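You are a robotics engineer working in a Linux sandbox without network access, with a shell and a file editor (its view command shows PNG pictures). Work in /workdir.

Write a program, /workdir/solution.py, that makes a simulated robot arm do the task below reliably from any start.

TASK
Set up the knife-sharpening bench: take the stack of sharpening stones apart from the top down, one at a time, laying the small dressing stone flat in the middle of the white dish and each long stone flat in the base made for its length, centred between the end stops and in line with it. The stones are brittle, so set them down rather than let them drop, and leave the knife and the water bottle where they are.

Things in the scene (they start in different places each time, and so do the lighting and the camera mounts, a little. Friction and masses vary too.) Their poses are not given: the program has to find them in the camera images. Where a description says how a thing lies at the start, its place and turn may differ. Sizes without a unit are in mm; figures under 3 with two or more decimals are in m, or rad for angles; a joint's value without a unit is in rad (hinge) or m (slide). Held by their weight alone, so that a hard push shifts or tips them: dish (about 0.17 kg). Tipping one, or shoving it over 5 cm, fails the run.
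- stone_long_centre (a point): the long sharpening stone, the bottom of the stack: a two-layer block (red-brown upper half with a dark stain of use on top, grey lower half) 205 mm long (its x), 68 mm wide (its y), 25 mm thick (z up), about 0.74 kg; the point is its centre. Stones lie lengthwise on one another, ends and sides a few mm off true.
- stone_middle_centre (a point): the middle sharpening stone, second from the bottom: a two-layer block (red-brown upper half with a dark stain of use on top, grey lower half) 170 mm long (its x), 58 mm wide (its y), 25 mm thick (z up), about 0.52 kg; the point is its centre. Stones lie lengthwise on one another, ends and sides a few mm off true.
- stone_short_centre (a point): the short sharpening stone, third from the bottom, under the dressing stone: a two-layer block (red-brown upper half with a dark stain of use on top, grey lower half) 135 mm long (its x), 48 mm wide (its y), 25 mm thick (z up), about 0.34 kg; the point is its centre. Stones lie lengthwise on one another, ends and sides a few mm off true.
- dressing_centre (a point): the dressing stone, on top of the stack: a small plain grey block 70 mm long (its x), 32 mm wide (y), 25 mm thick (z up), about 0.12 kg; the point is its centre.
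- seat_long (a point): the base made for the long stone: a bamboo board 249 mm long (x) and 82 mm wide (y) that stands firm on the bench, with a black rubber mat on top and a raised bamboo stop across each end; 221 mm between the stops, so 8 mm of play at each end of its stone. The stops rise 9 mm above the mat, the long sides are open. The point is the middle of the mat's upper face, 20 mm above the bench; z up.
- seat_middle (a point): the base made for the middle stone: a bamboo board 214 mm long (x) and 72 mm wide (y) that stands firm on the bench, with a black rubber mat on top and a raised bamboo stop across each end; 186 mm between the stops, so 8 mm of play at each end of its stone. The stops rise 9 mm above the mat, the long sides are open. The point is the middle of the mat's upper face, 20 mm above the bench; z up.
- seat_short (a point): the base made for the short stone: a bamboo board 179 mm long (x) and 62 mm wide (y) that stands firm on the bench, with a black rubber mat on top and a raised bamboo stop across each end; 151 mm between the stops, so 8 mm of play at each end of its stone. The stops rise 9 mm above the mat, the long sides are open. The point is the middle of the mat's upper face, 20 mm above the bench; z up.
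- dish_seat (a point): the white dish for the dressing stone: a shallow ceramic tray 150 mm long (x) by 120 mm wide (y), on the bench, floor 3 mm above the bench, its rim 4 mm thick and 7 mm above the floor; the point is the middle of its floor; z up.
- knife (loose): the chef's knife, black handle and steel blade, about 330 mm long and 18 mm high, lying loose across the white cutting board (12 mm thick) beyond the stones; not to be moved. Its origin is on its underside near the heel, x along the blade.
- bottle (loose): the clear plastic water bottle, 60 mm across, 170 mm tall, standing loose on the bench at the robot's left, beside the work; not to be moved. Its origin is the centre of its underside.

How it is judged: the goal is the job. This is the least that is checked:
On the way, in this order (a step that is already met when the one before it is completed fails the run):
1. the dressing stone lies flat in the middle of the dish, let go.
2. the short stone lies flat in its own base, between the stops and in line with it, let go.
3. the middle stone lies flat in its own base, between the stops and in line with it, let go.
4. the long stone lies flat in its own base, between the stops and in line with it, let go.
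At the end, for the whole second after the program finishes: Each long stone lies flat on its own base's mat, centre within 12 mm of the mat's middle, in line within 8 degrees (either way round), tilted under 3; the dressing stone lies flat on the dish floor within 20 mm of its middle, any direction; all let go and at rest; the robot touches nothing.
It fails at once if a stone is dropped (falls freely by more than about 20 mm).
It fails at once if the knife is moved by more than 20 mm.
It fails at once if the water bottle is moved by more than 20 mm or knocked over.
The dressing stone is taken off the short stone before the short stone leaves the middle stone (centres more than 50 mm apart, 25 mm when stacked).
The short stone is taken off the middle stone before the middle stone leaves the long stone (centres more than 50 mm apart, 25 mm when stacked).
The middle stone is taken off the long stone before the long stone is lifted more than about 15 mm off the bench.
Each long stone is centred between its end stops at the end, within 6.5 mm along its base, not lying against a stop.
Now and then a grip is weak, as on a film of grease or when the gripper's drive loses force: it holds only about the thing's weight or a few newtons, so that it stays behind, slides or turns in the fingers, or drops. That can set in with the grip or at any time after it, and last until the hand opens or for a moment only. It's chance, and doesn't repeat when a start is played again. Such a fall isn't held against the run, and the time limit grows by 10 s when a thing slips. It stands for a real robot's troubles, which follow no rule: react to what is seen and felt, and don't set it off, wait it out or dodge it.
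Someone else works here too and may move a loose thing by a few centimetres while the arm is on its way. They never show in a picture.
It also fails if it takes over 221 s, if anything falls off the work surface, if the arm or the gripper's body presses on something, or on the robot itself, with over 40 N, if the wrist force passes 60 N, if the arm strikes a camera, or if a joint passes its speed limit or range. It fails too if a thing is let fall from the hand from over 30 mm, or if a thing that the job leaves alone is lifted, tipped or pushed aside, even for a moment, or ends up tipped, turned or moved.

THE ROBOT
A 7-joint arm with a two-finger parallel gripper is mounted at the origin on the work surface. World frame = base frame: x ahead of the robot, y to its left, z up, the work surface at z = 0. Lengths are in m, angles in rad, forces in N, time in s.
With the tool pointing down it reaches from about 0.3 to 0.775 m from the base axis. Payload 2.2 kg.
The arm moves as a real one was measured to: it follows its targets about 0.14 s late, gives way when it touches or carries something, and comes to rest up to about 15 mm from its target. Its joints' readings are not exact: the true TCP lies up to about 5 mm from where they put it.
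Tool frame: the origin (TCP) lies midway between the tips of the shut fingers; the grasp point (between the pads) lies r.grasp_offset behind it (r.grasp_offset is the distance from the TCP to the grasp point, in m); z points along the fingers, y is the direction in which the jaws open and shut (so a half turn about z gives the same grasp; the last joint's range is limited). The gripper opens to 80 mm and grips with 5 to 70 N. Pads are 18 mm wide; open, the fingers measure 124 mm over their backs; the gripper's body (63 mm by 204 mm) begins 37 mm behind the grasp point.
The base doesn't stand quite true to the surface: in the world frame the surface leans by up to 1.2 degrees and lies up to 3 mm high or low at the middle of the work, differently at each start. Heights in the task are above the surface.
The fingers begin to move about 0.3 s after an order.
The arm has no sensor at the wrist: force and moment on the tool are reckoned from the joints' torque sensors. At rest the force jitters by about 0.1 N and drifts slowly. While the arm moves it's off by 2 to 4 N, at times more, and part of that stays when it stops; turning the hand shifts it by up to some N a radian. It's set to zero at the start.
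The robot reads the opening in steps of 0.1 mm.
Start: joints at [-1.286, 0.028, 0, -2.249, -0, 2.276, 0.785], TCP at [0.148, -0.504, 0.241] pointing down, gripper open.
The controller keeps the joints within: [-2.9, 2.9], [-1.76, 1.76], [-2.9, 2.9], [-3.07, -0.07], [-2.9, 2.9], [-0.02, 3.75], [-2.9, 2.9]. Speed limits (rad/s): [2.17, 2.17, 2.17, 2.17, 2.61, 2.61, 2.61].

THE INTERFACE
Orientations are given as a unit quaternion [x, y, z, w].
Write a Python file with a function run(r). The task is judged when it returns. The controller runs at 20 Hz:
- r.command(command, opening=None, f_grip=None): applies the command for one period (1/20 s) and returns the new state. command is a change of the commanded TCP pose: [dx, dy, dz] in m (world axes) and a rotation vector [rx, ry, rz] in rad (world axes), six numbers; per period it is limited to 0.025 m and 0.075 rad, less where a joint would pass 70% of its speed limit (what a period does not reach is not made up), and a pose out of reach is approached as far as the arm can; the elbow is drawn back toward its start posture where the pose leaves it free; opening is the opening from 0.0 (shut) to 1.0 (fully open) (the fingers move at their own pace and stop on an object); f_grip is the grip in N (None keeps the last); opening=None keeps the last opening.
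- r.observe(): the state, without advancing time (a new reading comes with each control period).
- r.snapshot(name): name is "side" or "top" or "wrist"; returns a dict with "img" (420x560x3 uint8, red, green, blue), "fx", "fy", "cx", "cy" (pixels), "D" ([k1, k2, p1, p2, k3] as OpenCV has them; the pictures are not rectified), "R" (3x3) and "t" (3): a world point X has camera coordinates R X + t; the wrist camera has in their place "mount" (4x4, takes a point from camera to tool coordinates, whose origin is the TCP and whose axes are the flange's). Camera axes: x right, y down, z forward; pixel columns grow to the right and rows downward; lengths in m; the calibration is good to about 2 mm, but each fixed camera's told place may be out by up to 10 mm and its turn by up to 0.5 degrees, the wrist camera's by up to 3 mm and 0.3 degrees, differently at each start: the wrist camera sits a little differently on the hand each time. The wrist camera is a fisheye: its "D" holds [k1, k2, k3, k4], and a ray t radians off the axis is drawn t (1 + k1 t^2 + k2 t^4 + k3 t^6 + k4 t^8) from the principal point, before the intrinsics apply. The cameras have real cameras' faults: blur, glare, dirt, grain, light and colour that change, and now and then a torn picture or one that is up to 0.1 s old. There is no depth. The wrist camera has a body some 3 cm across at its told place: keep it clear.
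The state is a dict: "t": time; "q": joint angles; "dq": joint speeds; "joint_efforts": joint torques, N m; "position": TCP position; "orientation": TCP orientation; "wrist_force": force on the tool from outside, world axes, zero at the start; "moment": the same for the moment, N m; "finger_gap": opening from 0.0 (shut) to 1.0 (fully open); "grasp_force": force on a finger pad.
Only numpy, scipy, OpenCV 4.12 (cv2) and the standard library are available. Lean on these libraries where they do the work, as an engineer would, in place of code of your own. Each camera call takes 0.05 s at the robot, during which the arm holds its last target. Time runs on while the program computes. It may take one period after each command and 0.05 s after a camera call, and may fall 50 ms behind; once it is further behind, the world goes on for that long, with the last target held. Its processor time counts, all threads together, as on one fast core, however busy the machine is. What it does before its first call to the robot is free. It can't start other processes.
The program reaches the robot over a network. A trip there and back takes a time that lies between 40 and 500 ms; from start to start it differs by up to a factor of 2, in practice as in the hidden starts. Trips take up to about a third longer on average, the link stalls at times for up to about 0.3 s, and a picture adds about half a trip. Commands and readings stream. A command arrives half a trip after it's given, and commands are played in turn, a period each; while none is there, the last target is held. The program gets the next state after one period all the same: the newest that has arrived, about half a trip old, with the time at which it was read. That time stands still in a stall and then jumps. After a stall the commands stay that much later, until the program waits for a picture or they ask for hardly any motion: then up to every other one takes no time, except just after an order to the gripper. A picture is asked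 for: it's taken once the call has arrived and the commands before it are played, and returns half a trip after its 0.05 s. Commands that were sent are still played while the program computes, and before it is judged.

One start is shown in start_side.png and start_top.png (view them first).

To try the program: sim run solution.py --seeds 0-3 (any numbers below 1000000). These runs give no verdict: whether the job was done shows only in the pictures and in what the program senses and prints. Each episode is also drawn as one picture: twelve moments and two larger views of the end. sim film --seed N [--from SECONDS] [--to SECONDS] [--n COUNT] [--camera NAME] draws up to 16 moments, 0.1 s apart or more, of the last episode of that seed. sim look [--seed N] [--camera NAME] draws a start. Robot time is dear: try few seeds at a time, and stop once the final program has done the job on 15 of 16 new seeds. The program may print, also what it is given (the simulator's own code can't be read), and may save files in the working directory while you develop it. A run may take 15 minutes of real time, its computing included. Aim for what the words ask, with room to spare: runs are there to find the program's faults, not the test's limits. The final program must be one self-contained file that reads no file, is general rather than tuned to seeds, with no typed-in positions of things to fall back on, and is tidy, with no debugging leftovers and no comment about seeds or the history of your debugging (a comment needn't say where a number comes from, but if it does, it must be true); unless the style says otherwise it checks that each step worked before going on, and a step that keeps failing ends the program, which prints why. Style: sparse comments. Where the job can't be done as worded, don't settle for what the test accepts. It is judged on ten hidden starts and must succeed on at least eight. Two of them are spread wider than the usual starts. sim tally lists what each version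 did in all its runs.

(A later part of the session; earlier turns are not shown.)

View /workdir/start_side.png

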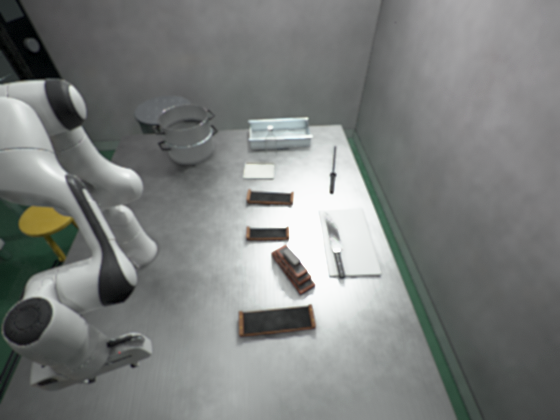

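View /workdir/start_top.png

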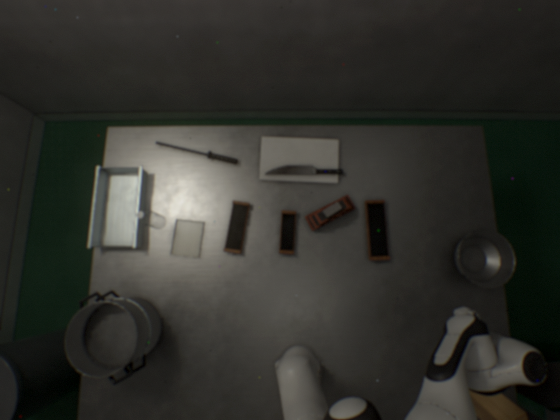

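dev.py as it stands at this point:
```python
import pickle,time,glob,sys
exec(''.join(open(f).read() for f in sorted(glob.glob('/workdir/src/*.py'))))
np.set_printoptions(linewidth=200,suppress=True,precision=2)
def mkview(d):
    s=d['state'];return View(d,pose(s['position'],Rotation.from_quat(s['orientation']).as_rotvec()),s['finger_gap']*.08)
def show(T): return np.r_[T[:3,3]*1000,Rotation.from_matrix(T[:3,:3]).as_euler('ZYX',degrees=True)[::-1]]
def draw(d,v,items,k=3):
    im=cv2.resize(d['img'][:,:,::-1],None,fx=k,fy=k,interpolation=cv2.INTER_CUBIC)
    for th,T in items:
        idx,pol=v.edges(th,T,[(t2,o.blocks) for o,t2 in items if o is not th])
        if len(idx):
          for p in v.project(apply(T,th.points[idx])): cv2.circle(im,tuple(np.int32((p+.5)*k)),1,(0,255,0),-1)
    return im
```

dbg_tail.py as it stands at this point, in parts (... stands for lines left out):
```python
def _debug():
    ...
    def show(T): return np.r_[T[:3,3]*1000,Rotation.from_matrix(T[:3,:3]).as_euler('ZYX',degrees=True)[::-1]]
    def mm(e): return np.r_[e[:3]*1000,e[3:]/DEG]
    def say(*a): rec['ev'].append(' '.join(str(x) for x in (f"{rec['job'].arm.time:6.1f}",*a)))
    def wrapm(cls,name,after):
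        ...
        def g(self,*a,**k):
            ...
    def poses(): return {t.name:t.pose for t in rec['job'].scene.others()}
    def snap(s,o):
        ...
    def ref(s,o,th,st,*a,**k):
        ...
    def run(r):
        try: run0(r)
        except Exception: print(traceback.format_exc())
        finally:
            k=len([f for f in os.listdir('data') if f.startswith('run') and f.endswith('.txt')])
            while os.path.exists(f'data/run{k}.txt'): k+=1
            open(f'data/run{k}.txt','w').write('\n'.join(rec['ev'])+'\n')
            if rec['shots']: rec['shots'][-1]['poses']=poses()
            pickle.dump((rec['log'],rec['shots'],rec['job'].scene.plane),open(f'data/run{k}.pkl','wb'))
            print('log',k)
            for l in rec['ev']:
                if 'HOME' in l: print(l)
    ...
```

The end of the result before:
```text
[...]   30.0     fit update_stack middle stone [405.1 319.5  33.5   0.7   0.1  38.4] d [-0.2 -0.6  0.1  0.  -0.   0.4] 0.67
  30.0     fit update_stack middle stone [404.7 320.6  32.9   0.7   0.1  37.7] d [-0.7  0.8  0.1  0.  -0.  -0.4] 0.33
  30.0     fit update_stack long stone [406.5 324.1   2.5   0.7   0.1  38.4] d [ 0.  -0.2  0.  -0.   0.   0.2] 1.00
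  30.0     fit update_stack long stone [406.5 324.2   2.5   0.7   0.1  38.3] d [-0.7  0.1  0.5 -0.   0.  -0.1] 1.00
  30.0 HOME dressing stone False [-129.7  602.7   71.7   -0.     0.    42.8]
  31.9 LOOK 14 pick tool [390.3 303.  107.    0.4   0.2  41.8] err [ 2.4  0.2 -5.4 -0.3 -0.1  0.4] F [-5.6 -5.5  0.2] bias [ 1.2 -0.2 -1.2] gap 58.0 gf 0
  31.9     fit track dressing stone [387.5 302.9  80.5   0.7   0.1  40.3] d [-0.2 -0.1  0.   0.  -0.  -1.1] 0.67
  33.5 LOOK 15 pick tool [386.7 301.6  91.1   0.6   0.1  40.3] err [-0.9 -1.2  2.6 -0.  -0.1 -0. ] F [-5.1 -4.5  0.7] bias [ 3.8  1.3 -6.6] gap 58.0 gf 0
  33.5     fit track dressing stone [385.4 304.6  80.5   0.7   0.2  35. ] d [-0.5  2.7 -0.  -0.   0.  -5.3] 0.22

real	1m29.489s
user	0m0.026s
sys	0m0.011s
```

```bash
cd /workdir; grep -v update_stack data/run1.txt | head -120; cat > vis.py <<'E'
from dev import *
def load(k): return pickle.load(open(f'data/run{k}.pkl','rb'))
def rview(d): return mkview({**d,'mount':d['fix']@d['mount']})
def sheet(specs,out='m.png',cols=3,k=2,crop=(130,20,430,300),overlay=True):
    ims=[];S=Scene();names={t.name:t for t in [*S.stones,S.dish,*S.bases]};cache={}
    for r,i in specs:
        if r not in cache: cache[r]=load(r)
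        d=cache[r][1][i];v=rview(d)
        im=draw(d,v,[(names[n],T) for n,T in d['poses'].items() if distance(T,v.camera)<.25] if overlay else [],k)
        im=im[crop[1]*k:crop[3]*k,crop[0]*k:crop[2]*k].copy();cv2.putText(im,f'{r}:{i}',(5,20),0,.7,(0,255,255),2);ims.append(im)
    while len(ims)%cols: ims.append(ims[0]*0)
    cv2.imwrite(out,np.vstack([np.hstack(ims[i:i+cols]) for i in range(0,len(ims),cols)]))
if __name__=='__main__':
    sheet([tuple(map(int,a.split(':'))) for a in sys.argv[1:]])
E
python3 vis.py 0:3 0:4 0:5 1:5 1:7 1:9 1:10 1:18 1:19
```

View /workdir/m.png

```text
   2.2 LOOK 0 survey tool [ 360.7 -319.   276.4    0.2    0.1  -17.6] err [ 0.7  1.  -3.6  0.2  0.1 -0.4] F [ 1.2  3.2 -0.5] bias [0. 0. 0.] gap 80.0 gf 0
   4.6 LOOK 1 survey tool [402.5  -2.7 277.5   1.    0.4   0. ] err [ 2.5 -2.7 -2.5  1.   0.4 -0. ] F [ 0.9  3.7 -0.6] bias [-2.9  3.2 -1.5] gap 80.0 gf 0
   7.0 LOOK 2 survey tool [359.6 318.9 277.7  -0.1   0.4  17.1] err [-0.4 -1.1 -2.3 -0.2  0.3 -0.1] F [2.  5.3 0.3] bias [ 1.  -0.8 -2.7] gap 80.0 gf 0
   7.0 survey None [0.  0.  7.7 0.3 0.8 0. ] 
   dressing stone[599.7 -54.2  73.8   0.8   0.3  46.4] 
   short stone[599.3 -54.   48.8   0.8   0.3  46.4] 
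   middle stone[598.9 -53.8  23.8   0.8   0.3  46.4] 
   long stone[598.6 -53.7  -1.2   0.8   0.3  46.4] 
   dish[507.3 329.2   2.4   0.3   0.9  -5.3] 
   short base[510.4  77.    1.8   0.3   0.8  -0.6] 
   middle base[ 480.8 -491.3   -2.     0.4    0.8    1.9] 
   long base[ 532.1 -310.9   -2.8    0.3    0.8   -1.7]
  10.9 LOOK 3 view_from_above tool [ 551.9 -105.7  145.1   -0.4    0.    46.1] err [ 0.4 -0.8 -1.7 -0.2 -0.3 -0.3] F [0.6 4.9 0.1] bias [ 3.7  0.8 -2.9] gap 80.0 gf 0
  10.9     find short stone [599.9 -57.9  48.5   0.8   0.3  46.4] 0.70
  10.9     find dressing stone [609.5 -43.8  73.4   0.8   0.4  44.5] 0.57
  12.5 LOOK 4 view_from_above tool [ 552.8 -108.6  180.5   -0.    -0.2   46.2] err [ 0.6  0.2  3.7  0.1 -0.1 -0.2] F [-0.4  5.3  0.6] bias [ 2.7  0.6 -5.2] gap 80.0 gf 0
  12.5     loose dressing stone True [598.  -56.4  68.2   0.8   0.3  48.9]
  12.5 HOME dressing stone False [ 124.8 -375.4   66.4   -0.    -0.    54.2]
  14.5 LOOK 5 pick tool [598.6 -56.3  95.5   0.6   0.5  48.9] err [ 0.1  0.4 -4.7 -0.3  0.  -0. ] F [-1.7  5.6 -0.4] bias [ 3.5  0.2 -1.6] gap 58.0 gf 0
  14.5     fit track dressing stone [599.3 -57.2  68.2   0.8   0.3  47.7] d [ 0.3 -1.5  0.   0.  -0.  -1.2] 0.85
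  16.0 LOOK 6 pick tool [598.1 -57.9  77.7   0.8   0.5  47.6] err [-1.4 -0.6  1.6 -0.2  0.1 -0.1] F [-1.9  5.8 -0.5] bias [ 3.3  0.7 -6. ] gap 58.0 gf 0
  16.0     fit track dressing stone [599.5 -57.1  68.2   0.8   0.3  47.7] d [ 0.2 -0.   0.   0.  -0.  -0. ] 0.90
  18.3 LOOK 7 carry tool [597.3 -57.6 100.9   1.1   0.5  47.6] err [-2.2 -0.3  2.7  0.   0.3 -0.1] F [ 0.1  4.4 -1. ] bias [ 3.3  0.7 -6. ] gap 31.4 gf 60
  18.3     fit measure_grip dressing stone [596.  -56.1  94.5   1.    4.   47.7] d [-1.3  1.8  3.1 -0.   3.7  0. ] 0.27
  18.3     fit measure_grip dressing stone [595.1 -56.7  91.    1.    2.9  47.6] d [-2.3  2.   4.7 -0.   2.6  0. ] 0.29
  18.3     fit measure_grip dressing stone [597.  -55.1  82.3   1.    0.8  47.6] d [ 0.3  1.5  0.9 -0.   0.5  0. ] 0.39
  18.3     fit measure_grip dressing stone [596.3 -55.6  93.1   1.    1.9  47.6] d [-2.4  1.9  3.8 -0.   8.6  0. ] 0.17
  18.3     fit measure_grip dressing stone [595.5 -56.4  93.7   1.    4.2  47.7] d [-0.1  1.9  4.5 -0.  -3.1  0. ] 0.29
  18.3     fit measure_grip dressing stone [598.7 -54.1  89.9   1.1 -14.1  47.3] d [-2.6  1.1  0.3 -0.   0.6  0. ] 0.15
  18.3     fit measure_grip dressing stone [594.5 -57.9  88.5   1.1  17.1  47.9] d [ 1.5  1.6 -0.7 -0.   1.8  0. ] 0.67
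  18.3     fit measure_grip dressing stone [604.  -50.   92.5   1.2 -27.3  47. ] d [ 1.   0.   0.3 -0.  -1.6 -0. ] 0.12
  18.3     fit measure_grip dressing stone [591.9 -61.   89.9   1.2  27.3  48.1] d [ 0.9  1.5 -0.4 -0.   1.   0. ] 0.69
  18.3   grip True [ -6.1   1.5 -11.1  -0.   26.9   0. ] to seat [ 118.9 -380.3   88.1  -12.3   25.2   51.9]
  21.9 LOOK 8 place tool [510.5 329.2  50.9   0.9 -14.9  69.3] err [ 0.4 -2.2 -3.9 -0.1  0.  -0.1] F [-1.4  5.6  0.2] bias [ 1.6  1.  -3.1] gap 31.4 gf 60
  21.9     fit measure_grip dressing stone [507.6 327.   38.8   0.9  11.8  69.8] d [-0.1  0.3  0.1 -0.  -0.2  0. ] 0.73
  21.9     fit measure_grip dressing stone [507.5 327.3  34.9   0.9  10.1  69.8] d [-1.3  0.4  0.8 -0.  -1.9  0. ] 0.73
  21.9     fit measure_grip dressing stone [507.4 327.1  29.7   0.9   9.6  69.8] d [-2.7  0.3  0.2 -0.  -2.4  0. ] 0.67
  21.9     fit measure_grip dressing stone [508.4 329.2  36.    0.9   5.4  69.7] d [-0.7  0.2 -0.9 -0.   0.4  0. ] 0.73
  21.9     fit measure_grip dressing stone [506.7 325.1  37.8   0.9  17.9  69.9] d [-0.4  0.4  0.7 -0.  -1.1  0. ] 0.67
  21.9     fit measure_grip dressing stone [509.8 333.1  37.8   0.9  -3.   69.6] d [ 0.5  0.3  0.5 -0.   0.   0. ] 0.62
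  21.9     fit measure_grip dressing stone [506.  322.9  37.7   1.   27.   70.1] d [ 0.3  0.3  0.2 -0.   0.   0. ] 0.67
  21.9     fit measure_grip dressing stone [511.6 338.   39.2   0.9 -12.6  69.4] d [ 2.   0.3  0.2 -0.   1.5  0. ] 0.38
  21.9     fit measure_grip dressing stone [505.7 321.8  38.9   1.1  38.1  70.3] d [2.4 0.2 1.5 0.  0.2 0. ] 0.62
  21.9   grip True [ -6.1   1.8 -10.9  -0.   26.7   0. ] to seat [-0.1 -2.  33.4 -7.7 10.1 74.6]
  21.9     find dish [510.8 326.4   2.3   0.3   0.8  -3.7] 0.72
  23.3 LOOK 9 place tool [516.4 329.   34.    0.8 -14.9  70.7] err [ 2.6  0.4 -2.5 -0.2 -0.1 -0.3] F [-1.4  5.2 -0.1] bias [-1.9 -1.7 -2.4] gap 31.4 gf 60
  23.3     fit measure_grip dressing stone [511.9 327.8  23.    0.7  10.9  71.1] d [ 0.2  1.9  1.2 -0.  -0.9  0. ] 0.54
  23.3     fit measure_grip dressing stone [511.6 327.   16.7   0.7  11.5  71.1] d [-1.6  1.8 -0.8 -0.  -0.3  0. ] 0.60
  23.3     fit measure_grip dressing stone [511.7 327.3  12.7   0.7   9.7  71.1] d [-2.7  1.8 -0.1 -0.  -2.1  0. ] 0.60
  23.3     fit measure_grip dressing stone [512.9 330.5  21.5   0.7   3.6  71. ] d [ 0.2  1.9  1.5 -0.  -1.2  0. ] 0.61
  23.3     fit measure_grip dressing stone [511.  324.9  19.9   0.7  19.1  71.2] d [-0.5  1.8 -0.5 -0.   0.2  0. ] 0.60
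  23.3     fit measure_grip dressing stone [514.  334.1  22.7   0.7  -3.6  71. ] d [ 1.3  1.9  2.1 -0.  -0.4  0. ] 0.62
  23.3     fit measure_grip dressing stone [510.5 323.5  21.9   0.8  25.8  71.3] d [ 0.2  1.8  1.2 -0.  -1.   0. ] 0.60
  23.3     fit measure_grip dressing stone [515.4 337.4  24.    0.7 -14.   70.8] d [ 1.5  1.8  1.9 -0.   0.2  0. ] 0.48
  23.3     fit measure_grip dressing stone [509.9 322.1  22.3   0.9  38.1  71.5] d [ 2.4  1.9  1.6 -0.   0.2  0. ] 0.56
  23.3   grip True [  0.9   3.7 -12.   -0.   11.3   0.1] to seat [ 2.4  7.9 17.4  2.1 -3.2 74.7]
  23.3     find dish [510.9 327.1   2.3   0.3   0.8  -3.7] 0.61
  24.9 LOOK 10 place tool [513.9 323.6  27.5   0.9 -11.5  71.4] err [ 0.3  0.9 -1.4  0.2 -0.1  0.3] F [-1.6  5.9 -0.5] bias [ 0.5  0.5 -2.9] gap 31.4 gf 60
  24.9     fit measure_grip dressing stone [511.3 328.6  18.    0.9  -0.8  71.6] d [ 0.6  0.2  2.1  0.  -0.5  0. ] 0.69
  24.9     fit measure_grip dressing stone [511.2 328.4  12.3   0.9  -2.   71.6] d [-0.7  0.1  1.2  0.  -1.8  0. ] 0.64
  24.9     fit measure_grip dressing stone [511.1 328.1   7.1   0.9  -3.   71.6] d [-2.   0.1  1.   0.  -2.7  0. ] 0.58
  24.9     fit measure_grip dressing stone [512.5 332.   17.5   0.9  -7.3  71.5] d [ 1.7  0.1  2.5  0.  -0.1  0. ] 0.78
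  24.9     fit measure_grip dressing stone [509.4 323.8  15.8   0.9   8.8  71.8] d [-2.7  0.5  2.   0.   2.1  0.1] 0.59
  24.9     fit measure_grip dressing stone [513.4 334.3  16.2   0.9 -12.4  71.4] d [ 1.2  0.  -0.1  0.   2.9  0. ] 0.63
  24.9     fit measure_grip dressing stone [508.9 322.4  15.2   0.9  12.2  71.9] d [-1.5  0.5  1.6 -0.  -2.6  0. ] 0.52
  24.9     fit measure_grip dressing stone [513.  331.7  14.7   0.9 -19.1  71.3] d [-5.8 -0.4 -1.1 -0.   7.1 -0. ] 0.44
  24.9     fit measure_grip dressing stone [507.9 318.1  14.2   1.   24.8  72.1] d [-1.5  0.1 -0.3 -0.  -0.9  0. ] 0.60
  24.9   grip True [  5.4   3.8 -11.4  -0.    4.2   0.1] to seat [ 1.1  5.1 12.2  4.8 -6.2 75.2]
  24.9     find dish [510.2 326.1   2.3   0.3   0.8  -3.8] 0.63
  26.6   settle lag 0.1 F [-1.6  5.1 -0.3]
  27.7   settle lag 1.0 F [-2.2  5.4 -0.4]
  28.6   settle lag 4.8 F [-1.9  4.4  1.9]
  30.9 LOOK 11 inspect tool [512.7 314.5  52.4   0.7  -4.   71.5] err [ 1.2 -1.   3.3 -0.3 -0.2  0.5] F [-0.5  5.9  0.4] bias [ 0.8  1.  -4.4] gap 58.0 gf 0
  30.9     find dish [510.1 326.7   2.3   0.3   0.8  -5.3] 0.86
  30.9     fit track dressing stone [511.9 320.6   5.2   0.9  -0.1  70.5] d [-4.7 -2.9 -0.  -0.   0.  -1.2] 0.52
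  33.0 LOOK 12 view_from_above tool [487.6 259.7 181.1   0.2  -0.3  71.3] err [-1.1  0.2  0.7  0.3  0.1 -0.4] F [-1.4  6.1  0.2] bias [ 1.9  1.  -1.1] gap 58.0 gf 0
  33.0     loose dressing stone True [511.4 316.   23.    0.9  -0.1  71.4]
  33.0 HOME dressing stone False [  2.  -10.5  17.8  -0.   -0.   76.6]
  35.2 LOOK 13 pick tool [514.4 316.4  49.8   0.7  -0.2  72. ] err [ 2.6  0.7 -5.2  0.1 -0.3  0.6] F [-2.1  5.8  0.8] bias [ 0.4  0.6 -0.9] gap 58.0 gf 0
  35.2     fit track dressing stone [511.6 320.3  23.    0.9  -0.1  71. ] d [ 4.2  1.2 -0.  -0.   0.  -0.4] 0.51
  37.6 LOOK 14 view_from_above tool [487.  247.6 185.6   0.1   0.2  71.3] err [-2.1 -2.   5.3 -0.1  0.1 -0.1] F [-0.7  6.2 -0.3] bias [ 3.1  1.1 -6.2] gap 80.0 gf 0
  37.6     loose dressing stone True [509.  319.8   0.7   0.9  -0.1  71.4]
  37.6 HOME dressing stone True [-0.5 -7.1 -4.6 -0.  -0.  76.7]
  40.2 LOOK 15 view_from_above tool [ 553.4 -107.3  117.8   -0.2   -0.    46.9] err [ 1.6  1.3 -3.7 -0.1 -0.1  0.5] F [-0.6  5.4  0.4] bias [ 0.8 -0.2 -0.8] gap 80.0 gf 0
  40.2     find short stone [600.4 -57.5  49.    0.8   0.3  46.2] 0.98
  40.2 HOME short stone False [  90.6 -133.3   29.3   -0.     0.    46.8]
  42.1 LOOK 16 pick tool [603.2 -58.4  77.2   0.9   0.3  46.4] err [ 2.4 -0.7 -3.8  0.  -0.   0.1] F [-0.5  5.9  0.3] bias [-1.4  2.  -1.6] gap 74.0 gf 0
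  42.1     fit track short stone [602.4 -58.1  47.5   0.8   0.3  46.3] d [ 0.9 -1.9 -1.5 -0.   0.   0.1] 0.88
  43.7 LOOK 17 pick tool [601.3 -58.4  56.1   1.1   0.2  46.3] err [-1.2 -0.2  0.6  0.3  0.1 -0. ] F [ 0.5  5.5 -0.5] bias [ 2.4  1.3 -5.2] gap 74.0 gf 0
  43.7     fit track short stone [602.2 -58.   46.7   0.8   0.3  46.3] d [-0.   0.2 -0.7 -0.   0.   0. ] 0.79
  46.0 LOOK 18 carry tool [601.1 -58.3  74.9   1.2   0.2  46.3] err [-1.4 -0.1  0.9  0.3  0.2  0. ] F [-1.1  5.7 -2.8] bias [ 2.4  1.3 -5.2] gap 47.3 gf 60
  46.0     fit measure_grip short stone [599.2 -57.7  68.4   1.2   3.8  46.5] d [-1.9  1.6  2.8 -0.   3.4  0.1] 0.88
  46.0   grip True [-1.   1.6 -6.5 -0.   3.6  0.1] to seat [  89.2 -133.4   48.6   -1.1    3.4   47. ]
  48.8 LOOK 19 place tool [508.6  74.7  42.1  -0.   -2.4  -0.3] err [-2.7 -0.5 -3.3 -0.4  0.4  0.4] F [ 1.3  4.2 -2.4] bias [ 0.8  0.5 -4.7] gap 47.3 gf 60
  48.8     fit measure_grip short stone [508.   76.2  36.1  -0.    1.8  -0.2] d [ 0.1 -0.2  0.6  0.   0.6  0. ] 0.82
  48.8   grip True [-0.9  1.5 -6.  -0.   4.2  0.1] to seat [-2.8 -0.6 14.2 -0.4  1.   0.4]
  48.8     fit place short base [511.5  78.1   1.7   0.3   0.8  -0.6] d [ 1.1  1.1 -0.1  0.   0.  -0. ] 0.61
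  50.0 LOOK 20 place tool [513.7  76.   35.6   0.5  -3.3  -0.5] err [ 1.4 -0.4  1.8  0.1  0.   0.2] F [ 0.7  2.9 -1.6] bias [-0.9  0.3 -7.3] gap 47.3 gf 60
  50.0     fit measure_grip short stone [513.1  77.5  29.6   0.5   0.9  -0.3] d [-0.1 -0.   0.1 -0.   0.1  0. ] 0.83
  50.0   grip True [-1.   1.4 -5.9 -0.   4.2  0.1] to seat [ 1.2 -0.4  7.9  0.1  0.1  0.3]
  50.0     fit place short base [512.   78.3   1.7   0.3   0.8  -0.6] d [ 0.5  0.2 -0.   0.  -0.  -0. ] 0.63
  51.3   settle lag 7.4 F [0.2 2.5 4.7]
  53.5 LOOK 21 inspect tool [511.1  76.6  73.1   0.3  -3.5  -0.9] err [ 0.9  0.1  4.6 -0.  -0.1 -0.1] F [0.8 4.2 0.2] bias [ 1.  -0.2 -5.6] gap 74.0 gf 0
  53.5     fit track short stone [512.6  77.3  21.7   0.5   0.8  -1. ] d [-0.3 -0.2 -3.4 -0.   0.  -0.2] 0.86
  53.5     fit inspect short base [510.7  77.9   1.7   0.3   0.8  -0.6] d [-1.3 -0.5 -0.  -0.  -0.   0. ] 0.64
  53.5 HOME short stone True [ 1.5 -0.4  0.   0.1 -0.1 -0.4]
  56.0 LOOK 22 view_from_above tool [ 552.2 -109.    94.8   -0.1   -0.3   45.9] err [ 0.5 -1.1 -2.2  0.1 -0.3 -0.4] F [-0.4  6.5  0.4] bias [ 1.7  0.4 -0.9] gap 74.0 gf 0
  56.0     find middle stone [600.7 -58.9  23.1   0.8   0.4  42.5] 0.98
  56.0 HOME middle stone False [133.5 428.3   4.2  -0.    0.   40.5]
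  57.8 LOOK 23 pick tool [601.7 -59.   53.5   0.5   0.9  42.7] err [ 0.6  0.1 -1.7 -0.5  0.1  0.3] F [0.9 6.3 0.5] bias [ 1.  -0.5 -3.6] gap 80.0 gf 0
  57.8     fit track middle stone [602.6 -59.3  21.6   0.8   0.4  42.6] d [ 1.2 -1.6 -1.5  0.   0.   0.1] 0.96
  59.5 LOOK 24 pick tool [602.2 -58.5  30.6   0.8   0.4  42.4] err [-0.5  0.8  0.9  0.   0.  -0.2] F [-0.5  5.4  0.1] bias [ 2.8  0.7 -5.1] gap 80.0 gf 0
  59.5     fit track middle stone [602.7 -58.7  21.4   0.8   0.4  42.6] d [ 0.5  0.4 -0.3  0.   0.   0.1] 0.82
  61.7 LOOK 25 carry tool [599.8 -59.   50.8   1.1   0.7  42.4] err [-3.   0.4 -1.5  0.   0.5 -0.2] F [ 0.1  6.1 -5. ] bias [ 2.8  0.7 -5.1] gap 57.2 gf 60
  61.7     fit measure_grip middle stone [597.9 -57.9  44.1   1.1   3.   42.5] d [-1.   1.9  2.5  0.   2.2  0.1] 0.89
  61.7   grip True [-0.6  1.9 -6.8  0.   2.2  0.1] to seat [130.5 429.7  25.1  -0.6   2.6  40.6]
  64.9 LOOK 26 place tool [ 481.6 -490.    39.4    0.9   -1.8    1.6] err [ 0.   3.3 -2.4  0.5 -0.3 -0.1] F [ 1.4  4.5 -4.5] bias [ 0.7  1.2 -5.9] gap 57.2 gf 60
  64.9     fit measure_grip middle stone [ 481.  -488.2   33.2    0.9    1.     1.8] d [-0.2 -0.2  0.5  0.   0.5  0. ] 0.85
  64.9   grip True [-0.7  1.7 -6.3  0.   2.8  0.2] to seat [-0.2  3.3 15.1  0.5  0.2 -0.1]
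  64.9     fit place middle base [ 481.6 -491.    -2.6    0.4    0.8    1.8] d [ 0.8  0.2 -0.6 -0.   0.  -0. ] 0.78
```

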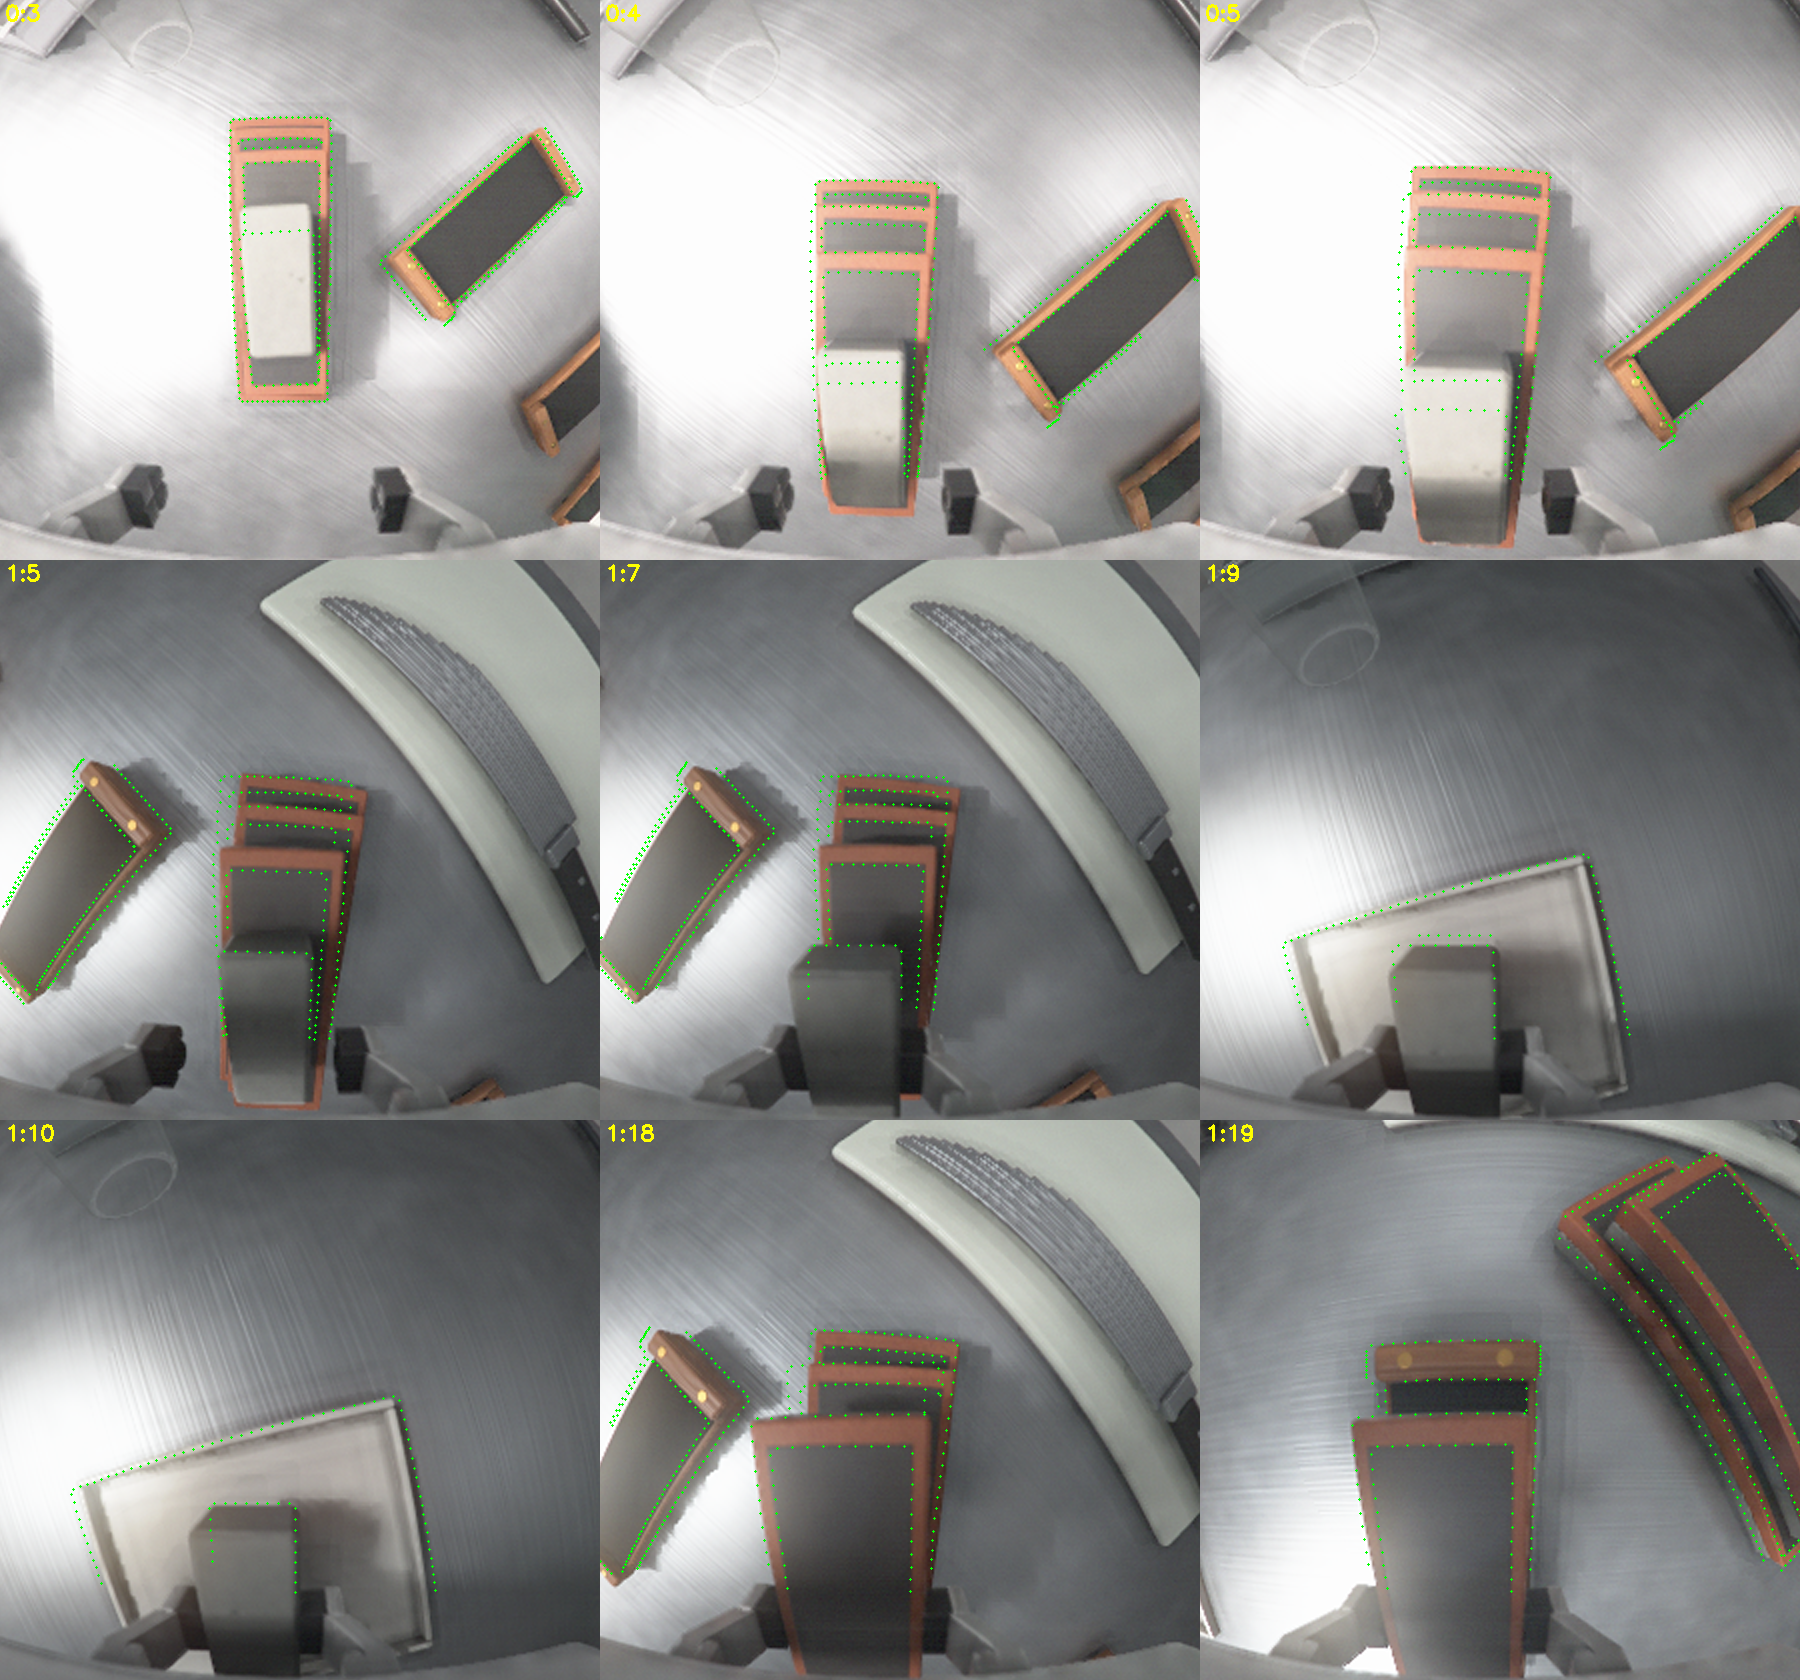

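```bash
cd /workdir; sed -n 121,175p data/run1.txt | grep -v update_stack; cat > t5.py <<'E'
from vis import *
import collections
log,sh,plane=load(1)
S=Scene();names={t.name:t for t in [*S.stones,S.dish,*S.bases]}
def resid(v,th,T,sol):
    idx,pol=v.edges(th,T,sol);f,c,J=v.match(th,T,idx,pol,2.5)
    g=collections.defaultdict(list)
    for i,a,cc,j in zip(idx,f,c,J):
        ax=1-int(th.tangents[i][1]);g[('xy'[ax],round(th.points[i][ax]*1000,1),round(th.points[i][2]*1000,1))].append(a/j[ax]*1000)
    for k,x in sorted(g.items()): print('      ',k,np.round(x[::2],1))
for i,n in [(15,'short stone'),(16,'short stone'),(17,'short stone'),(18,'short stone'),(21,'short stone'),(22,'middle stone'),(23,'middle stone'),(24,'middle stone'),(25,'middle stone'),(30,'long stone'),(31,'long stone')]:
    d=sh[i];v=rview(d)
    for t in names.values(): t.pose=d['poses'].get(t.name)
    th=names[n];T,q=S.refine(th,th.pose,[v],FREE,spans=(6,4,3,2,2,2));print(i,n,show(T),show(DOWN@np.linalg.inv(v.tool)@T),q)
    if i in(15,17,18,22): resid(v,th,T,S.solids(T,th))
E
python3 t5.py; python3 -c "
from vis import *
sheet([(1,17),(1,18),(1,24),(1,31)],cols=2,k=4,crop=(170,110,390,300))"
```

View /workdir/m.png

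```text
  57.8     fit track middle stone [602.6 -59.3  21.6   0.8   0.4  42.6] d [ 1.2 -1.6 -1.5  0.   0.   0.1] 0.96
  59.5 LOOK 24 pick tool [602.2 -58.5  30.6   0.8   0.4  42.4] err [-0.5  0.8  0.9  0.   0.  -0.2] F [-0.5  5.4  0.1] bias [ 2.8  0.7 -5.1] gap 80.0 gf 0
  59.5     fit track middle stone [602.7 -58.7  21.4   0.8   0.4  42.6] d [ 0.5  0.4 -0.3  0.   0.   0.1] 0.82
  61.7 LOOK 25 carry tool [599.8 -59.   50.8   1.1   0.7  42.4] err [-3.   0.4 -1.5  0.   0.5 -0.2] F [ 0.1  6.1 -5. ] bias [ 2.8  0.7 -5.1] gap 57.2 gf 60
  61.7     fit measure_grip middle stone [597.9 -57.9  44.1   1.1   3.   42.5] d [-1.   1.9  2.5  0.   2.2  0.1] 0.89
  61.7   grip True [-0.6  1.9 -6.8  0.   2.2  0.1] to seat [130.5 429.7  25.1  -0.6   2.6  40.6]
  64.9 LOOK 26 place tool [ 481.6 -490.    39.4    0.9   -1.8    1.6] err [ 0.   3.3 -2.4  0.5 -0.3 -0.1] F [ 1.4  4.5 -4.5] bias [ 0.7  1.2 -5.9] gap 57.2 gf 60
  64.9     fit measure_grip middle stone [ 481.  -488.2   33.2    0.9    1.     1.8] d [-0.2 -0.2  0.5  0.   0.5  0. ] 0.85
  64.9   grip True [-0.7  1.7 -6.3  0.   2.8  0.2] to seat [-0.2  3.3 15.1  0.5  0.2 -0.1]
  64.9     fit place middle base [ 481.6 -491.    -2.6    0.4    0.8    1.8] d [ 0.8  0.2 -0.6 -0.   0.  -0. ] 0.78
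  66.1 LOOK 27 place tool [ 481.7 -490.8   31.7    0.6   -2.1    1.6] err [-0.8  2.1  2.   0.2 -0.2 -0. ] F [-0.1  5.  -1.7] bias [ 4.4 -1.6 -8.7] gap 57.2 gf 60
  66.1     fit measure_grip middle stone [ 481.1 -489.1   25.4    0.6    1.1    1.8] d [-0.1 -0.  -0.   0.   0.5  0. ] 0.87
  66.1   grip True [-0.8  1.7 -6.3  0.   3.3  0.2] to seat [-0.9  2.1  8.   0.2  0.3  0. ]
  66.1     fit place middle base [ 481.6 -491.5   -3.4    0.4    0.9    1.8] d [-0.  -0.5 -0.7  0.   0.  -0. ] 0.93
  67.3 LOOK 28 place tool [ 481.8 -491.2   31.7    0.7   -2.3    1.4] err [-0.6  2.1  2.8  0.3  0.1 -0.2] F [-0.5  6.1 -1. ] bias [ 4.  -1.2 -8.6] gap 57.2 gf 60
  67.3     fit measure_grip middle stone [ 481.2 -489.5   25.5    0.7    1.2    1.6] d [-0.1 -0.   0.1  0.   0.2  0. ] 0.86
  67.3   grip True [-0.9  1.7 -6.2  0.   3.5  0.2] to seat [-0.8  2.2  8.9  0.3  0.3 -0.2]
  67.3     fit place middle base [ 481.8 -491.4   -3.6    0.4    0.9    1.8] d [ 0.3  0.1 -0.3  0.   0.  -0. ] 0.95
  68.6   settle lag 12.5 F [0.  7.5 2.1]
  70.9 LOOK 29 inspect tool [ 480.4 -493.7   71.5    0.1   -3.     1.7] err [-0.4 -0.1  7.9 -0.2 -0.4  0.1] F [ 1.7  3.8 -0.3] bias [ 5.2 -1.2 -8.1] gap 80.0 gf 0
  70.9     fit track middle stone [ 480.8 -488.4   19.4    0.6    1.1    1.4] d [-0.4  1.3 -5.5 -0.   0.  -0.3] 0.99
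  70.9     fit inspect middle base [ 480.8 -490.4   -4.2    0.4    0.9    1.8] d [-1.   1.  -0.6 -0.   0.   0. ] 0.95
  70.9 HOME middle stone True [-0.3  2.2  3.6  0.2  0.2 -0.4]
  73.5 LOOK 30 view_from_above tool [ 544.6 -104.3   66.4   -0.1    0.4   40.7] err [-0.1 -1.5 -2.1 -0.3  0.2 -0.3] F [ 0.   5.7 -0.9] bias [ 2.1  1.  -1.4] gap 80.0 gf 0
  73.5     find long stone [597.4 -58.3  -4.    0.8   0.4  40.7] 0.88
  73.5 HOME long stone False [ 57.8 254.4 -21.8  -0.    0.   42.4]
  75.4 LOOK 31 pick tool [597.  -61.9  26.4  -0.1   1.4  41. ] err [-0.9 -3.4 -1.6 -1.3  0.2  0.3] F [0.2 6.  0.2] bias [ 2.7  0.3 -3.5] gap 80.0 gf 0
  75.4     fit track long stone [599.4 -57.5  -4.    0.8   0.5  40.7] d [ 2.1 -0.7  0.   0.   0.  -0. ] 0.69
  77.0 LOOK 32 pick tool [598.6 -56.9   4.6   0.9   0.6  40.5] err [-0.9  0.6  0.5 -0.   0.1 -0.1] F [-0.   5.4  0.6] bias [ 2.4  0.5 -5.3] gap 80.0 gf 0
  77.0     fit track long stone [599.4 -57.3  -3.9   0.8   0.5  41. ] d [0.1 0.1 0.  0.  0.  0.3] 0.55
  79.3 LOOK 33 view_from_above tool [ 545.5 -104.2   71.5    0.2   -0.    40.4] err [-1.  -1.   2.5  0.2  0.1 -0.3] F [ 1.7  5.6 -0.7] bias [ 2.4  0.5 -5.3] gap 80.0 gf 0
  79.3     find long stone [597.6 -57.   -3.7   0.8   0.5  40.8] 0.88
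  79.3 HOME long stone False [ 57.9 255.7 -21.5  -0.    0.   42.5]
  81.2 LOOK 34 pick tool [598.7 -56.7  25.6   0.6   0.4  41.3] err [ 0.7  0.5 -2.7 -0.2 -0.1  0.5] F [-0.6  5.6 -0.1] bias [ 2.3  0.4 -2.6] gap 80.0 gf 0
  81.2     fit track long stone [599.6 -57.4  -4.    0.8   0.4  40.8] d [ 1.3 -1.6 -0.3  0.   0.   0. ] 0.69
  82.7 LOOK 35 pick tool [599.2 -56.6   5.    0.8   0.5  41.1] err [-0.4  0.9  0.9 -0.   0.   0.3] F [-0.6  5.4  0.1] bias [ 2.8  1.  -5.3] gap 80.0 gf 0
  82.7     fit track long stone [599.5 -57.3  -3.7   0.8   0.4  40.8] d [0.  0.2 0.3 0.  0.  0. ] 0.53
  85.0 LOOK 36 view_from_above tool [ 545.7 -104.9   71.8    0.2   -0.    40.6] err [-1.  -1.7  2.8  0.2  0.1 -0.2] F [ 0.4  6.  -0. ] bias [ 2.8  1.  -5.3] gap 80.0 gf 0
  85.0     find long stone [597.7 -56.9  -3.9   0.8   0.5  40.8] 0.82
  85.0 HOME long stone False [ 58.  255.8 -21.7  -0.    0.   42.5]
  86.9 LOOK 37 pick tool [599.  -55.1  25.2   0.7   0.3  41.4] err [ 0.9  2.  -2.9 -0.  -0.1  0.7] F [-0.4  5.1 -0.3] bias [ 2.3  0.8 -2.4] gap 80.0 gf 0
  86.9     fit track long stone [599.6 -57.1  -3.9   0.8   0.4  40.7] d [ 1.4 -1.4  0.1  0.   0.  -0. ] 0.66
  88.1 LOOK 38 pick tool [599.8 -56.9  28.8   0.9   0.3  41. ] err [-0.2  0.3  0.7  0.2  0.   0.2] F [-0.6  6.3  0.1] bias [ 2.9  2.  -5.3] gap 80.0 gf 0
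  88.1     fit track long stone [599.1 -57.1  -4.    0.8   0.5  40.8] d [-0.4  0.3 -0.1  0.   0.   0.1] 0.69
  89.8 LOOK 39 pick tool [598.8 -58.3   4.4   0.9   0.4  40.7] err [-0.4 -1.1  0.4  0.1 -0.  -0.1] F [0.2 6.  0.4] bias [ 2.6  1.6 -4.6] gap 80.0 gf 0
  89.8     fit track long stone [599.5 -57.3  -3.7   0.8   0.5  40.9] d [ 0.2 -0.3  0.2  0.   0.   0.1] 0.59
  92.0 LOOK 40 view_from_above tool [ 545.5 -105.4   71.2    0.2   -0.1   40.4] err [-0.8 -2.5  2.2  0.2  0.  -0.4] F [1.2 5.8 0.2] bias [ 2.6  1.6 -4.6] gap 80.0 gf 0
  92.0     find long stone [597.7 -56.8  -3.9   0.8   0.5  40.8] 0.81
15 short stone [600.86 -57.96  49.06  -0.71   2.79  46.42] [ 68.4   -0.75 -68.78  -0.54   2.83  -0.49] 1.0
       ('x', np.float64(-59.5), np.float64(25.1)) [ 0.2  0.1 -0.1 -0.1 -0.2]
       ('x', np.float64(59.5), np.float64(25.1)) [-0.1 -0.1  0.3  0.1  0.4]
       ('y', np.float64(-19.0), np.float64(25.1)) [ 0.   0.2 -0.1 -0.2 -0.   0.   0.1  0.1  0.   0.2 -0.2 -0.  -0.   0.   0. ]
       ('y', np.float64(19.0), np.float64(25.1)) [-0.  -0.4  0.   0.   0.1  0.   0.4  0.3  0.1  0.4  0.6  0.7  0.8  0.8  0.6]
       ('y', np.float64(24.0), np.float64(25.0)) [-0.2 -0.7 -0.4 -0.5 -0.5 -0.4 -0.4 -0.4 -0.1 -0.1]
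16 short stone [605.72 -62.32  55.18 -10.59   3.18  46.85] [ -1.    -4.91 -21.96 -11.45   2.89   0.43] 0.6681018518518519
17 short stone [607.96 -60.58  54.15 -16.46  -3.37  44.04] [  3.05  -6.35  -1.84 -17.52  -3.61  -2.2 ] 0.6380952380952382
       ('x', np.float64(59.5), np.float64(25.1)) [ 0.8 -1.   1.1  0.1 -0.8]
       ('x', np.float64(67.5), np.float64(0.0)) [-1.]
       ('x', np.float64(67.5), np.float64(12.5)) [-1.3 -0.8 -1.3  0.8  0.  -0.2 -1.3 -0.8 -1.3  0.8  0.  -0.2]
       ('y', np.float64(-24.0), np.float64(12.5)) [ 0.   0.2  0.  -0.2 -0.2 -0.1 -0.2  0.2  0.1 -0.  -0.2 -0.4 -0.2]
       ('y', np.float64(-19.0), np.float64(25.1)) [-0.9 -0.4 -0.2  0.3  0.8]
       ('y', np.float64(19.0), np.float64(25.1)) [0.1 0.2 0.1 0.3 0.1 0.3]
       ('y', np.float64(24.0), np.float64(25.0)) [-0.1 -0.1 -0.1 -0.  -0.1 -0.1 -0.2]
18 short stone [598.93 -58.14  69.15   1.47   4.9   46.82] [-1.42  1.56 -5.76  0.3   4.7   0.41] 0.8772727272727273
       ('x', np.float64(59.5), np.float64(25.1)) [0.2 0.4 0.4 0.4 0.5]
       ('x', np.float64(67.5), np.float64(25.0)) [-0.1 -0.2 -0.2 -0.1 -0.  -0.3]
       ('y', np.float64(-19.0), np.float64(25.1)) [ 0.2 -0.1 -0.  -0.  -0.1 -0.1]
       ('y', np.float64(19.0), np.float64(25.1)) [0.  0.3 0.5 0.6 0.9 0.9]
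       ('y', np.float64(24.0), np.float64(25.0)) [-1.  -0.7 -0.4 -0.3 -0.   0.3]
21 short stone [511.74  76.85  18.75  -0.54   3.47  -0.53] [ -2.7   -0.04 -54.3   -0.85   6.96   0.29] 0.9814814814814815
22 middle stone [600.94 -58.59  22.99   0.98   1.75  42.56] [ 69.71   0.32 -72.18   1.1    2.07  -3.3 ] 0.9833333333333334
       ('x', np.float64(-85.0), np.float64(25.0)) [ 1.7 -0.1]
       ('x', np.float64(-77.0), np.float64(25.1)) [-0.2  0.2 -0.  -0.3  0.1 -0.2]
       ('x', np.float64(77.0), np.float64(25.1)) [0.3 0.1 0.3 0.  0.2 0. ]
       ('x', np.float64(85.0), np.float64(25.0)) [-0.3 -0.2]
       ('y', np.float64(-29.0), np.float64(25.0)) [0.6 0.5 0.2 0.1 0.4 0.5 0.4 0.3 0.2 0.2 0.5 0.4 0.4 0.2 0.3]
       ('y', np.float64(-24.0), np.float64(25.1)) [-0.5 -0.2 -0.3 -0.4 -0.  -0.3 -0.3 -0.  -0.2 -0.3  0.  -0.2 -0.1 -0.  -0.3  0.  -0.3  0. ]
       ('y', np.float64(24.0), np.float64(25.1)) [-0.4 -0.  -0.3 -0.4  0.1  0.   0.   0.   0.1  0.2  0.3  0.   0.1  0.4  0.1  0.3  0.4  0.3]
       ('y', np.float64(29.0), np.float64(25.0)) [-0.5 -0.5 -0.6 -0.5 -0.7 -0.3 -0.4 -0.4]
23 middle stone [601.97 -59.41  22.67   1.89   2.09  42.57] [  0.38  -0.7  -30.79   1.37   1.23  -0.14] 0.9473684210526315
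24 middle stone [601.45 -58.45  23.56   3.83   3.15  42.6 ] [-0.46  0.48 -7.01  2.99  2.74  0.19] 0.7916666666666666
25 middle stone [597.66 -57.8   44.27   2.51   3.5   42.75] [-0.69  2.15 -6.61  1.37  2.76  0.33] 0.8661904761904763
30 long stone [598.08 -57.53  -4.02   1.07   1.55  40.8 ] [ 71.57   0.7  -69.96   1.18   1.15   0.11] 0.9112903225806451
31 long stone [599.28 -57.4   -2.29   1.99   2.53  40.86] [  5.41   1.96 -28.6    2.08   1.1   -0.14] 0.6845500848896435
```

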